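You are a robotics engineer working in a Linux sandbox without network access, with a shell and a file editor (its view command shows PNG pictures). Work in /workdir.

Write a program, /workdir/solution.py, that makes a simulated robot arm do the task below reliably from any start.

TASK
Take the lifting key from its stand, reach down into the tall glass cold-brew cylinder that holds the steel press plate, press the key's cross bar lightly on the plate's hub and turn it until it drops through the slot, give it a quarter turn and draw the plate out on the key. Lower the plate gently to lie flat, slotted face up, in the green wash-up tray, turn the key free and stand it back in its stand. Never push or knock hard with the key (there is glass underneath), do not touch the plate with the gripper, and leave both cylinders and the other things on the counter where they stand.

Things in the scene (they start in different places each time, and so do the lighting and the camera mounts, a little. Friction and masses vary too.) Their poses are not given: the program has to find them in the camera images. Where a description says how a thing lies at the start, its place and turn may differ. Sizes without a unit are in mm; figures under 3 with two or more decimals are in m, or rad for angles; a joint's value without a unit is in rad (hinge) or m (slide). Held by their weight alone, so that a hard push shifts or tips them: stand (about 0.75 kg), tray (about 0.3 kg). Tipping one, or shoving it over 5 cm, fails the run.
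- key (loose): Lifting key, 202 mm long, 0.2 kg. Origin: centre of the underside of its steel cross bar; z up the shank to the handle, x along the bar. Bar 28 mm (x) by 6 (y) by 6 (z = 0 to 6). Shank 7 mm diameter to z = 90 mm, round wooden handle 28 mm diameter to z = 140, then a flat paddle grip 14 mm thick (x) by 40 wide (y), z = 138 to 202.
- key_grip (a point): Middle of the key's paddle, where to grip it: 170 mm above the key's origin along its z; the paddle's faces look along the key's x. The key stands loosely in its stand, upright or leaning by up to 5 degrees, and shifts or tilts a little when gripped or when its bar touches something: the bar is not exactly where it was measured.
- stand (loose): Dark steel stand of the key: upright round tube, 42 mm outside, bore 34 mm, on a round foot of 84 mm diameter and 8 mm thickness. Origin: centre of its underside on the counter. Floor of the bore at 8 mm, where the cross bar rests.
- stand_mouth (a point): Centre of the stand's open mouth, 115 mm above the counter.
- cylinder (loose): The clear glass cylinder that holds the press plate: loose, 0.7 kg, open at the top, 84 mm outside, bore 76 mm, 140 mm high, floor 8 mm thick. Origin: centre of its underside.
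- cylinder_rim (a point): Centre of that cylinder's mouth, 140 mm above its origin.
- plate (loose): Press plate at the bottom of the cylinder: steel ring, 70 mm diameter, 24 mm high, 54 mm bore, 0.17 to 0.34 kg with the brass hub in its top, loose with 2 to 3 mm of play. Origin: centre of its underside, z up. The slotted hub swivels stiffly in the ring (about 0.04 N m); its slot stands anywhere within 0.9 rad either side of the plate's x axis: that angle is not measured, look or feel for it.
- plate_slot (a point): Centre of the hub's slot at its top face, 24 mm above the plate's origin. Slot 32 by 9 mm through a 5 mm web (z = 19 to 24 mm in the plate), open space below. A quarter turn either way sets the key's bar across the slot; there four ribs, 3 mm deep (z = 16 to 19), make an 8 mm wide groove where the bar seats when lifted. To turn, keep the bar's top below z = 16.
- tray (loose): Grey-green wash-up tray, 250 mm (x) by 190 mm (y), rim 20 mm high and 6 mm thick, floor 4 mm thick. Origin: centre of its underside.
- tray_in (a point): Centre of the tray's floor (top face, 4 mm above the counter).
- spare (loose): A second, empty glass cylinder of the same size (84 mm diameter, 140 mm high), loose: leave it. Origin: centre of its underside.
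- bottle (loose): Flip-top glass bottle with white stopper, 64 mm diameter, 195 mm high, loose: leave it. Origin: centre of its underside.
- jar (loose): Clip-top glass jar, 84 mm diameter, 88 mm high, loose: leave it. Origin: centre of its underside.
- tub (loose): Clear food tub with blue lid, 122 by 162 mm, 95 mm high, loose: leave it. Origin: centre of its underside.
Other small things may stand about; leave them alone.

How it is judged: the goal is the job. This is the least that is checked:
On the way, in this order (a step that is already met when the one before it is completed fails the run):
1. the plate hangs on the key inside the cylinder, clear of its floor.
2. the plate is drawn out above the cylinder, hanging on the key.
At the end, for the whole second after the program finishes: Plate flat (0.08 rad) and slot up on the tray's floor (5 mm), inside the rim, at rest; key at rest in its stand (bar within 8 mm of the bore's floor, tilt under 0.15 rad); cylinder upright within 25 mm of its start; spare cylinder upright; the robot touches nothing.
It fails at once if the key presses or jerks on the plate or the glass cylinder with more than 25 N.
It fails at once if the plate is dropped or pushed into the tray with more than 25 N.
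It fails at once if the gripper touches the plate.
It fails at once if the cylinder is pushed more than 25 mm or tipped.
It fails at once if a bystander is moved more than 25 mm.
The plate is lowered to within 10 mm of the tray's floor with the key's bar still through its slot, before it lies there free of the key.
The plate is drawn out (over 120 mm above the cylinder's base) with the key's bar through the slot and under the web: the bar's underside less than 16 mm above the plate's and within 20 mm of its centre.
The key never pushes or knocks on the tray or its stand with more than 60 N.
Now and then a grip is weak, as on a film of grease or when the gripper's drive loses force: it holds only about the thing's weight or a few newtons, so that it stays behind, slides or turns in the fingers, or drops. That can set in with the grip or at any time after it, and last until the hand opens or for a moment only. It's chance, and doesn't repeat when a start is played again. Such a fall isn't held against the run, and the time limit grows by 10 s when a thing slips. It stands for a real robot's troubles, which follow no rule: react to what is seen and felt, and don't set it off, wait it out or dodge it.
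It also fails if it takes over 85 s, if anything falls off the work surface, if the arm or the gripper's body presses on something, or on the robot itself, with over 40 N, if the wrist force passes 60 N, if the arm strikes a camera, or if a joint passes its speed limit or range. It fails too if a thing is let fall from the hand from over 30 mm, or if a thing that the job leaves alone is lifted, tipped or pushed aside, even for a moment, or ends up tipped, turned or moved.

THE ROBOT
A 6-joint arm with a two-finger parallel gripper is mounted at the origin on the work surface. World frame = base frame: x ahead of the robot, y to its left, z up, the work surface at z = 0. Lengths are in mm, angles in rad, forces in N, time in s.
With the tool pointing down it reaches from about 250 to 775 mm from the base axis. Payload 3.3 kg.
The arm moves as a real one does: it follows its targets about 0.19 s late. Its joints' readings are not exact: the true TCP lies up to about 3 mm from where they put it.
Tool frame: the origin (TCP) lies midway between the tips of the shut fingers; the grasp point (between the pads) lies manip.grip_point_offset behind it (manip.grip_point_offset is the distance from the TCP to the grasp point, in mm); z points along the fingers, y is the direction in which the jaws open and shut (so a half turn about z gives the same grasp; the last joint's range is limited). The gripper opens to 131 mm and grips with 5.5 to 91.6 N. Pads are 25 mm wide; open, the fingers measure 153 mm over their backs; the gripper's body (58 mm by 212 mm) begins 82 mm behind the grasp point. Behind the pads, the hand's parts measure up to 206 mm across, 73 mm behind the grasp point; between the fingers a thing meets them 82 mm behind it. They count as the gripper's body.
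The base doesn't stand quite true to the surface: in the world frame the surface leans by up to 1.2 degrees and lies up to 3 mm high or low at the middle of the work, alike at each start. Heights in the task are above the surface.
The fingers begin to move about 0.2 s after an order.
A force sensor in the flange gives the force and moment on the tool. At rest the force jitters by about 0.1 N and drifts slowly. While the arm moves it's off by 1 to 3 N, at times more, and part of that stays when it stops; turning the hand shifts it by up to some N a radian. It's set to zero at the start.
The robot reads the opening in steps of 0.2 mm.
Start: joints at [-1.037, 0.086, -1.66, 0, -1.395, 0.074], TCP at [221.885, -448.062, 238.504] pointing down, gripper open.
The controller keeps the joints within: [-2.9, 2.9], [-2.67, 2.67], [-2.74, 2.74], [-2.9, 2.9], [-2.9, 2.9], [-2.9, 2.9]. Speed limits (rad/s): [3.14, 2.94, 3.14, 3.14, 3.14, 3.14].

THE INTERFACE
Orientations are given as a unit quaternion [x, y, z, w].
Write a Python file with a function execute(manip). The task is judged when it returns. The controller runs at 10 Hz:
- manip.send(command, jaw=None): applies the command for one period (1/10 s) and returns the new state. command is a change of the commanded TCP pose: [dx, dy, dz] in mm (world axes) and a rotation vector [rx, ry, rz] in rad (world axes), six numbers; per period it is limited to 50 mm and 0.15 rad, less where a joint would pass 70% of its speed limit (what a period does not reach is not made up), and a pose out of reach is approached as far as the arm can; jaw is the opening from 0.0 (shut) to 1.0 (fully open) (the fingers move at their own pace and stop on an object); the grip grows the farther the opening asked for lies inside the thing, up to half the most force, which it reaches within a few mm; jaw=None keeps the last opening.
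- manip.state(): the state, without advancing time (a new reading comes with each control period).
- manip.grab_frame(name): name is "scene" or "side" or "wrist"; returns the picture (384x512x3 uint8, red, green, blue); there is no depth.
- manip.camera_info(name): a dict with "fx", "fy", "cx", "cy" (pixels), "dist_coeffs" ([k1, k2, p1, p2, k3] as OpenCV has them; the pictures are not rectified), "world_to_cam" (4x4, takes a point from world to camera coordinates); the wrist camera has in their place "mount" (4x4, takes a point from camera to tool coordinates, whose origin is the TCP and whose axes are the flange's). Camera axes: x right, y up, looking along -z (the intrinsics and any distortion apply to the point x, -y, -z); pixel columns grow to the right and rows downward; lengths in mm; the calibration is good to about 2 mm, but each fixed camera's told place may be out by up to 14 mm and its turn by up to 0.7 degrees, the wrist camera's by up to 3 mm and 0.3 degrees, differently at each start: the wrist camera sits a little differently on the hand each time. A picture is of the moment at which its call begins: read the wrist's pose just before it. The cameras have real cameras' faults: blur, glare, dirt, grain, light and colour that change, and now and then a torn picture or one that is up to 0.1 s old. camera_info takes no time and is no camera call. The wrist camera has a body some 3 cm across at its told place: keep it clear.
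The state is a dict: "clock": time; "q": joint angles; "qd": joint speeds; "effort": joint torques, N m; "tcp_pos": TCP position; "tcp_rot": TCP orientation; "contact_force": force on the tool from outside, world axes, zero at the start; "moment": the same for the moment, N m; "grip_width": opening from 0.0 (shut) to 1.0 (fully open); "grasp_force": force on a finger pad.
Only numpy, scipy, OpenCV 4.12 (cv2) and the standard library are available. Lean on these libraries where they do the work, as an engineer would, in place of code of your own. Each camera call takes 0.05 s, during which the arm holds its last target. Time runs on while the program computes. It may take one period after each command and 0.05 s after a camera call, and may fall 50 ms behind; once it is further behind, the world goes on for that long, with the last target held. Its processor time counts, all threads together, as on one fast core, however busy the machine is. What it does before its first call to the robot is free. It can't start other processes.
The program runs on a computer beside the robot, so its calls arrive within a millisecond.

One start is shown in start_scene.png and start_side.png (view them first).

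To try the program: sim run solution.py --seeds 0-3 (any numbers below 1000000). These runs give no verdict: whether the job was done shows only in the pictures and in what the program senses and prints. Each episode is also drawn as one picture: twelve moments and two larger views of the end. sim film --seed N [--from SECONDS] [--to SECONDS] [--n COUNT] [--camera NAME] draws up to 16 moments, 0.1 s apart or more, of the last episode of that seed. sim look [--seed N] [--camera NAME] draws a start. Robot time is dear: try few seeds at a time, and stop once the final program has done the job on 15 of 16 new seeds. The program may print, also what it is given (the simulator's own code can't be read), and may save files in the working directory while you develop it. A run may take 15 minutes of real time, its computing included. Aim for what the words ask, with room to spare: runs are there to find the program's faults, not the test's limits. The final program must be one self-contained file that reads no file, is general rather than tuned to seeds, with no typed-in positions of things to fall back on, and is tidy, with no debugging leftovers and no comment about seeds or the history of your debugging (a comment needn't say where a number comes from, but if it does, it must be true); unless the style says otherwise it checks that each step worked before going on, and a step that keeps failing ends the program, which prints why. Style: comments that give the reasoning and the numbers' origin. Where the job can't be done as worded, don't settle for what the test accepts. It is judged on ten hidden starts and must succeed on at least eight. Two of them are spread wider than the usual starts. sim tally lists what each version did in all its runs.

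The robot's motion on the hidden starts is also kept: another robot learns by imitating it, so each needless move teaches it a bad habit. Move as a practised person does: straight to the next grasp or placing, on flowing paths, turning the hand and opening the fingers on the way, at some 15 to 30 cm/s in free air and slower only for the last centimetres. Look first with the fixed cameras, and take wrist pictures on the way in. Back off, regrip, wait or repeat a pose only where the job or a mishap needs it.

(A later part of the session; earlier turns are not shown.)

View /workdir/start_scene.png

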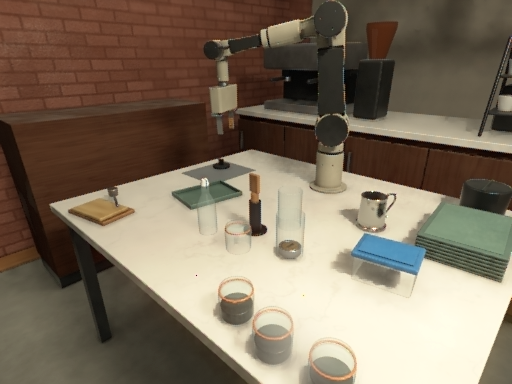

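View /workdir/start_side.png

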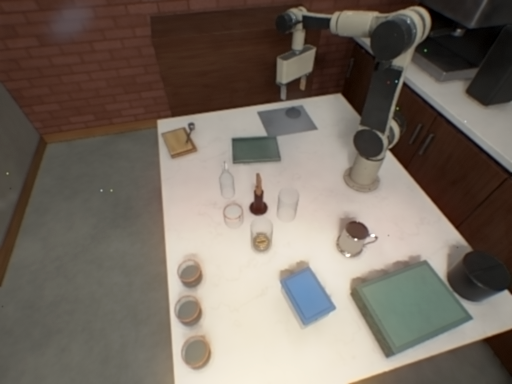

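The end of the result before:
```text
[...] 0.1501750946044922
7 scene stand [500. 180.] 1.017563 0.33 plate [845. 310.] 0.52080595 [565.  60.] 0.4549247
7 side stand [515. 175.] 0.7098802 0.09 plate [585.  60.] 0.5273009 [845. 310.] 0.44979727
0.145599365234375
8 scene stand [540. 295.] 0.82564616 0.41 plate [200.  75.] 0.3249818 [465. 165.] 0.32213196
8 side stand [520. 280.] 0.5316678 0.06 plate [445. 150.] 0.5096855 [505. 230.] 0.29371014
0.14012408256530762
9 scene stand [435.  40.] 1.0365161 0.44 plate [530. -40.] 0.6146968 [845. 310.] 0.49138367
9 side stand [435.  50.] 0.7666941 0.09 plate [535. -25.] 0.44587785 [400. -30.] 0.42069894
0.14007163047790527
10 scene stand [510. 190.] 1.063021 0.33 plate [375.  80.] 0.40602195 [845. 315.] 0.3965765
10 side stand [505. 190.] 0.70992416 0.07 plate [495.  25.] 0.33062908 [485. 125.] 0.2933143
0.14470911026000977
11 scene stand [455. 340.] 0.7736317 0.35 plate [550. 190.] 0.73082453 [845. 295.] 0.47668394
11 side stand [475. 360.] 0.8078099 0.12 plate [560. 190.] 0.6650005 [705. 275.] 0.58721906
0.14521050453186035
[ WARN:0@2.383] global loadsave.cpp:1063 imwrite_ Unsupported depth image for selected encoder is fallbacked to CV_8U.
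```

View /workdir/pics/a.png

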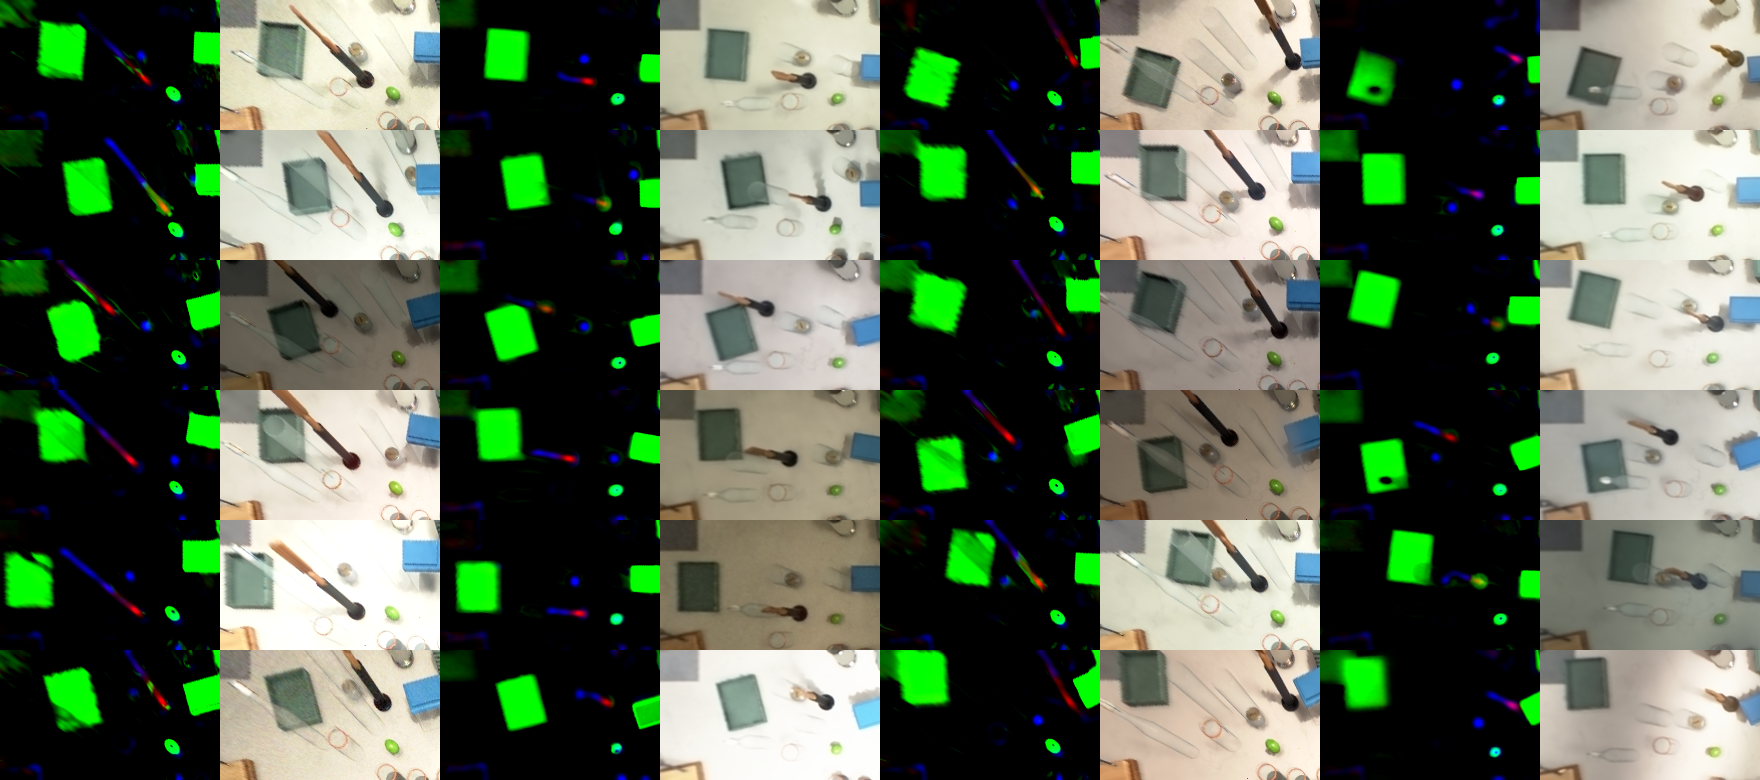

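```bash
cd /workdir; cat > rec.py <<'E'
import pickle,time,numpy as np
class Rec:
    def __init__(s,m): s.m=m; s.states=[]; s.frames=[]; s.info={}; s.notes=[]
    def __getattr__(s,a): return getattr(s.m,a)
    def send(s,c,jaw=None):
        st=s.m.send(c,jaw); s.states.append(dict(st,cmd=np.array(c),jaw=jaw)); return st
    def grab_frame(s,n):
        st=s.m.state(); im=s.m.grab_frame(n); s.frames.append((n,st,im)); return im
    def save(s):
        for c in ('scene','side','wrist'): s.info[c]=s.m.camera_info(c)
        n='d/r%d.pkl'%time.time_ns(); print('REC',n)
        pickle.dump(dict(states=s.states,frames=s.frames,info=s.info,notes=s.notes),open(n,'wb'))
E
cat > go.sh <<'E'
#!/bin/bash
# go.sh prog seeds tag
sim run $1 --seeds $2 > log 2>&1
awk -v t=$3 '/^seed/{s=$2;sub(":","",s)} /REC/{print "mv",$2,"d/" t s ".pkl"}' log | sh
grep -v REC log
E
chmod +x go.sh
(cat vis0.py rec.py; cat <<'E'
def execute(manip):
    m=Rec(manip)
    vs=[fixed(m.grab_frame(c),m.camera_info(c)) for c in('scene','side')]
    M=[maps(v) for v in vs]
    st=np.mean([peak(a[0])[0] for a in M],0)
    p=sum(cv2.dilate(a[1],np.ones((5,5))) for a in M)*(np.hypot(GX,GY)<690)*(np.hypot(GX-st[0],GY-st[1])>95)*(GX>350)
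    pl=peak(cv2.blur(p,(3,3)))[0]; print(st,pl)
    m.grab_frame('wrist')
    s=m.state(); P=s['tcp_pos'].copy(); R=Rot.from_quat(s['tcp_rot'])
    def go(Q,yaw,n,pics=2):
        nonlocal P,R
        R1=Rot.from_euler('xz',[np.pi,yaw]); rv=(R1*R.inv()).as_rotvec(); d=Q-P
        u=np.linspace(0,1,n+1); u=np.diff(u*u*(3-2*u))
        for i,k in enumerate(u):
            m.send(np.r_[d*k,rv*k],0.5)
            if i%pics==pics-1: m.grab_frame('wrist')
        P,R=Q,R1
    def wait():
        for i in range(5): m.send(np.zeros(6))
        m.grab_frame('wrist')
    go(np.r_[st,300],np.arctan2(st[1],st[0]),30); wait()
    go(np.r_[st,235],np.arctan2(st[1],st[0])+.8,10); wait()
    go(np.r_[st,330],np.arctan2(st[1],st[0])+.8,8,9)
    go(np.r_[pl,330],np.arctan2(pl[1],pl[0]),12); wait()
    go(np.r_[pl,225],np.arctan2(pl[1],pl[0])-.8,10); wait()
    m.save()
E
) > p2.py; ./go.sh p2.py 0,2,4,5,8,10 f || true; ls d
```

```text
seed 0: ran (12.27 s, 0.07 s of it while the program computed)
  peaks (forces smoothed over 0.04 s; joint_speed as a share of its limit): {'wrist_N': 1.17, 'joint_speed': 0.32}
  printed:
    [597.5 127.5] [485. 110.]
seed 2: ran (12.27 s, 0.07 s of it while the program computed)
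  peaks (forces smoothed over 0.04 s; joint_speed as a share of its limit): {'wrist_N': 1.21, 'joint_speed': 0.32}
  printed:
    [440. -65.] [525. 125.]
seed 4: ran (12.28 s, 0.08 s of it while the program computed)
  peaks (forces smoothed over 0.04 s; joint_speed as a share of its limit): {'wrist_N': 1.38, 'joint_speed': 0.32}
  printed:
    [657.5  85. ] [490.  60.]
seed 5: ran (12.28 s, 0.08 s of it while the program computed)
  peaks (forces smoothed over 0.04 s; joint_speed as a share of its limit): {'wrist_N': 1.23, 'joint_speed': 0.32}
  printed:
    [457.5 220. ] [415.  85.]
seed 8: ran (12.3 s, 0.1 s of it while the program computed)
  peaks (forces smoothed over 0.04 s; joint_speed as a share of its limit): {'wrist_N': 1.34, 'joint_speed': 0.32}
  printed:
    [530.  287.5] [455. 160.]
seed 10: ran (12.27 s, 0.07 s of it while the program computed)
  peaks (forces smoothed over 0.04 s; joint_speed as a share of its limit): {'wrist_N': 1.22, 'joint_speed': 0.32}
  printed:
    [507.5 192.5] [495.  20.]
seed 0 drawn, picture: /workdir/pics/film_19_0.png
seed 2 drawn, picture: /workdir/pics/film_19_2.png
seed 4 drawn, picture: /workdir/pics/film_19_4.png
seed 5 drawn, picture: /workdir/pics/film_19_5.png
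seed 8 drawn, picture: /workdir/pics/film_19_8.png
seed 10 drawn, picture: /workdir/pics/film_19_10.png
6 run
f0.pkl
f10.pkl
f2.pkl
f4.pkl
f5.pkl
f8.pkl
s0.pkl
s1.pkl
s10.pkl
s11.pkl
s2.pkl
s3.pkl
s4.pkl
s5.pkl
s6.pkl
s7.pkl
s8.pkl
s9.pkl
```

```bash
cd /workdir; cat > t1.py <<'E'
import pickle,numpy as np,cv2
np.set_printoptions(precision=2,suppress=True,linewidth=160)
rows=[]
for i in (0,2,4,5,8,10):
    d=pickle.load(open(f'd/f{i}.pkl','rb')); W=[f for f in d['frames'] if f[0]=='wrist']
    rows.append(np.hstack([W[k][2][:320,:,::-1] for k in (9,16,22,len(W)-7)]))
cv2.imwrite('pics/a.png',np.vstack(rows))
c=np.array([221.885, -448.062, 238.504])
for s in d['states'][:50]:
    c=c+s['cmd'][:3]; print('%.2f'%s['clock'],c,s['tcp_pos']-c,s['contact_force'],'%.3f'%s['grip_width'],s['q'])
E
python3 t1.py
```

View /workdir/pics/a.png

```text
0.32 [ 222.82 -445.97  238.71] [-1.02 -1.87 -0.64] [-0.11 -0.11 -0.05] 1.000 [-1.04  0.09 -1.66  0.   -1.4   0.07]
0.42 [ 225.53 -439.9   239.29] [-3.53 -7.8  -1.16] [-0.38 -0.67  0.09] 1.000 [-1.04  0.09 -1.66  0.   -1.4   0.07]
0.57 [ 229.88 -430.13  240.24] [ -5.54 -12.73  -1.6 ] [-0.63 -0.74 -0.61] 0.806 [-1.03  0.08 -1.67  0.   -1.4   0.07]
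0.67 [ 235.77 -416.95  241.51] [ -8.34 -19.53  -2.18] [ 0.09 -1.21 -0.29] 0.631 [-1.02  0.07 -1.68  0.   -1.4   0.07]
0.82 [ 243.05 -400.63  243.09] [ -9.05 -21.79  -1.97] [-1.26 -0.56 -0.95] 0.506 [-0.99  0.04 -1.7   0.   -1.4   0.06]
0.92 [ 251.6  -381.47  244.94] [-12.36 -29.39  -2.64] [-1.13 -0.56 -0.21] 0.501 [-0.97  0.02 -1.72  0.   -1.4   0.06]
1.07 [ 261.29 -359.74  247.05] [-12.6  -29.25  -2.58] [-0.23 -0.87 -0.38] 0.500 [-0.92 -0.01 -1.75  0.   -1.4   0.05]
1.17 [ 272.   -335.74  249.37] [-15.99 -37.65  -3.35] [-0.83 -2.78  0.68] 0.500 [-0.89 -0.04 -1.77  0.   -1.41  0.05]
1.32 [ 283.6  -309.75  251.88] [-15.39 -35.96  -3.09] [-0.15 -1.55  1.02] 0.500 [-0.83 -0.08 -1.8   0.   -1.42  0.05]
1.42 [ 295.96 -282.04  254.56] [-18.86 -44.46  -3.93] [-1.71 -2.55  0.96] 0.500 [-0.78 -0.1  -1.82  0.   -1.42  0.05]
1.57 [ 308.95 -252.92  257.38] [-17.48 -41.06  -3.52] [-0.7  -1.7  -0.67] 0.500 [-0.7  -0.14 -1.85  0.   -1.43  0.05]
1.67 [ 322.45 -222.66  260.3 ] [-20.95 -49.39  -4.36] [-0.94 -0.86 -1.28] 0.500 [-0.64 -0.16 -1.87  0.   -1.44  0.06]
1.82 [ 336.33 -191.54  263.31] [-18.88 -44.57  -3.82] [ 0.01 -1.01 -0.52] 0.500 [-0.55 -0.19 -1.88  0.   -1.45  0.08]
1.92 [ 350.47 -159.85  266.38] [-22.28 -52.5   -4.62] [-1.16 -1.36 -0.28] 0.500 [-0.48 -0.21 -1.89  0.   -1.46  0.09]
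2.07 [ 364.74 -127.88  269.47] [-19.64 -46.46  -4.02] [ 0.16 -0.89 -0.03] 0.500 [-0.37 -0.22 -1.89  0.   -1.47  0.11]
2.17 [379.   -95.91 272.56] [-24.27 -53.3   -6.39] [ 0.24 -2.49 -0.92] 0.500 [-0.3  -0.22 -1.89  0.   -1.47  0.12]
2.32 [393.14 -64.23 275.62] [-22.23 -46.17  -4.9 ] [ 0.04 -2.2  -1.4 ] 0.500 [-0.19 -0.22 -1.88  0.   -1.48  0.14]
2.42 [407.02 -33.11 278.63] [-25.14 -52.72  -4.94] [-0.16 -2.94 -0.78] 0.500 [-0.13 -0.21 -1.87  0.   -1.48  0.15]
2.57 [420.52  -2.85 281.56] [-21.53 -45.01  -4.12] [ 0.31 -3.26  1.84] 0.500 [-0.03 -0.18 -1.84  0.   -1.49  0.16]
2.67 [433.51  26.28 284.38] [-24.3  -50.37  -4.61] [-0.51 -2.29 -1.6 ] 0.500 [ 0.03 -0.16 -1.81  0.   -1.49  0.16]
2.82 [445.87  53.98 287.05] [-20.28 -41.93  -3.59] [ 0.18 -2.13 -1.44] 0.500 [ 0.12 -0.12 -1.77  0.   -1.49  0.16]
2.92 [457.47  79.97 289.57] [-22.51 -45.88  -3.92] [ 0.61 -2.24 -0.46] 0.500 [ 0.16 -0.09 -1.74  0.   -1.49  0.16]
3.07 [468.18 103.97 291.89] [-18.27 -36.98  -2.89] [ 1.24 -2.01 -0.35] 0.500 [ 0.23 -0.05 -1.69  0.   -1.5   0.15]
3.17 [477.87 125.7  293.99] [-19.8  -39.31  -3.1 ] [-0.65 -3.83 -0.32] 0.500 [ 0.27 -0.02 -1.66  0.   -1.5   0.14]
3.32 [486.42 144.86 295.84] [-15.51 -30.23  -2.09] [ 0.83 -2.13 -0.58] 0.500 [ 0.32  0.03 -1.6   0.   -1.51  0.13]
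3.42 [493.7  161.18 297.42] [-16.15 -30.68  -2.16] [ 0.32 -2.38 -0.28] 0.500 [ 0.34  0.06 -1.57  0.   -1.51  0.12]
3.57 [499.59 174.36 298.7 ] [-11.76 -21.75  -1.19] [ 1.52 -2.74 -0.84] 0.500 [ 0.38  0.1  -1.52  0.   -1.52  0.1 ]
3.67 [503.95 184.13 299.64] [-10.38 -19.96  -1.17] [ 1.   -3.16  0.56] 0.500 [ 0.39  0.12 -1.5   0.   -1.52  0.09]
3.82 [506.65 190.21 300.23] [ -5.45 -11.46  -0.92] [ 1.74 -3.06  0.66] 0.500 [ 0.41  0.15 -1.46  0.   -1.53  0.08]
3.92 [507.59 192.29 300.43] [-3.62 -7.43 -0.89] [ 1.34 -2.82  0.08] 0.500 [ 0.42  0.16 -1.45  0.   -1.53  0.07]
4.07 [507.59 192.29 300.43] [-1.01 -2.02 -0.3 ] [ 1.26 -2.21 -0.51] 0.500 [ 0.43  0.17 -1.43  0.   -1.54  0.07]
4.17 [507.59 192.29 300.43] [-0.51 -0.85 -0.13] [ 1.03 -2.51  0.09] 0.500 [ 0.43  0.18 -1.43  0.   -1.54  0.07]
4.27 [507.59 192.29 300.43] [-0.33 -0.47  0.03] [ 1.16 -2.59 -0.11] 0.500 [ 0.43  0.18 -1.43  0.   -1.54  0.07]
4.37 [507.59 192.29 300.43] [-0.2  -0.27  0.12] [ 0.95 -2.62 -0.28] 0.500 [ 0.43  0.18 -1.43  0.   -1.54  0.07]
4.47 [507.59 192.29 300.43] [-0.12 -0.16  0.11] [ 0.93 -2.79  0.22] 0.500 [ 0.43  0.18 -1.43  0.   -1.54  0.07]
4.62 [507.59 192.29 298.61] [-0.09 -0.04  1.82] [ 1.15 -2.88 -0.21] 0.500 [ 0.43  0.18 -1.43  0.   -1.54  0.07]
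4.72 [507.59 192.29 293.67] [-0.09 -0.02  6.66] [ 1.05 -3.1  -0.69] 0.500 [ 0.43  0.18 -1.43  0.   -1.54  0.05]
4.87 [507.59 192.29 286.39] [ 0.17  0.12 11.75] [ 1.43 -2.02  0.69] 0.500 [ 0.43  0.18 -1.43  0.   -1.53  0.  ]
4.97 [507.59 192.29 277.55] [ 0.33  0.2  16.06] [ 1.55 -2.29  0.48] 0.500 [ 0.43  0.18 -1.44  0.   -1.52 -0.06]
5.12 [507.59 192.29 267.93] [ 0.06  0.07 15.91] [ 0.82 -3.03 -0.37] 0.500 [ 0.43  0.18 -1.46  0.   -1.5  -0.17]
5.22 [507.59 192.29 258.31] [ 0.32  0.19 18.74] [ 1.88 -2.7   0.65] 0.500 [ 0.43  0.18 -1.47  0.   -1.49 -0.26]
5.37 [507.59 192.29 249.47] [ 0.08  0.08 15.85] [ 2.43 -2.44 -0.6 ] 0.500 [ 0.43  0.19 -1.49  0.   -1.46 -0.4 ]
5.47 [507.59 192.29 242.19] [ 0.3   0.17 16.25] [ 2.17 -3.07  0.36] 0.500 [ 0.43  0.19 -1.5   0.   -1.45 -0.48]
5.62 [507.59 192.29 237.25] [ 0.08  0.07 11.21] [ 2.06 -2.19  0.24] 0.500 [ 0.43  0.19 -1.52  0.   -1.43 -0.6 ]
5.72 [507.59 192.29 235.43] [0.16 0.12 8.41] [ 2.68 -2.51  0.15] 0.500 [ 0.43  0.19 -1.53  0.   -1.42 -0.66]
5.87 [507.59 192.29 235.43] [0.18 0.12 3.93] [ 3.08 -1.99 -0.65] 0.500 [ 0.43  0.19 -1.54  0.   -1.41 -0.71]
5.97 [507.59 192.29 235.43] [0.3  0.18 2.28] [ 2.79 -1.7   0.52] 0.500 [ 0.43  0.19 -1.54  0.   -1.41 -0.72]
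6.07 [507.59 192.29 235.43] [0.14 0.11 1.28] [ 2.75 -1.97  0.08] 0.500 [ 0.43  0.19 -1.54  0.   -1.4  -0.73]
6.17 [507.59 192.29 235.43] [0.07 0.07 0.77] [ 3.11 -2.32  0.12] 0.500 [ 0.43  0.19 -1.54  0.   -1.4  -0.73]
6.27 [507.59 192.29 235.43] [0.04 0.06 0.48] [ 2.8  -2.15  0.17] 0.500 [ 0.43  0.19 -1.54  0.   -1.4  -0.73]
```

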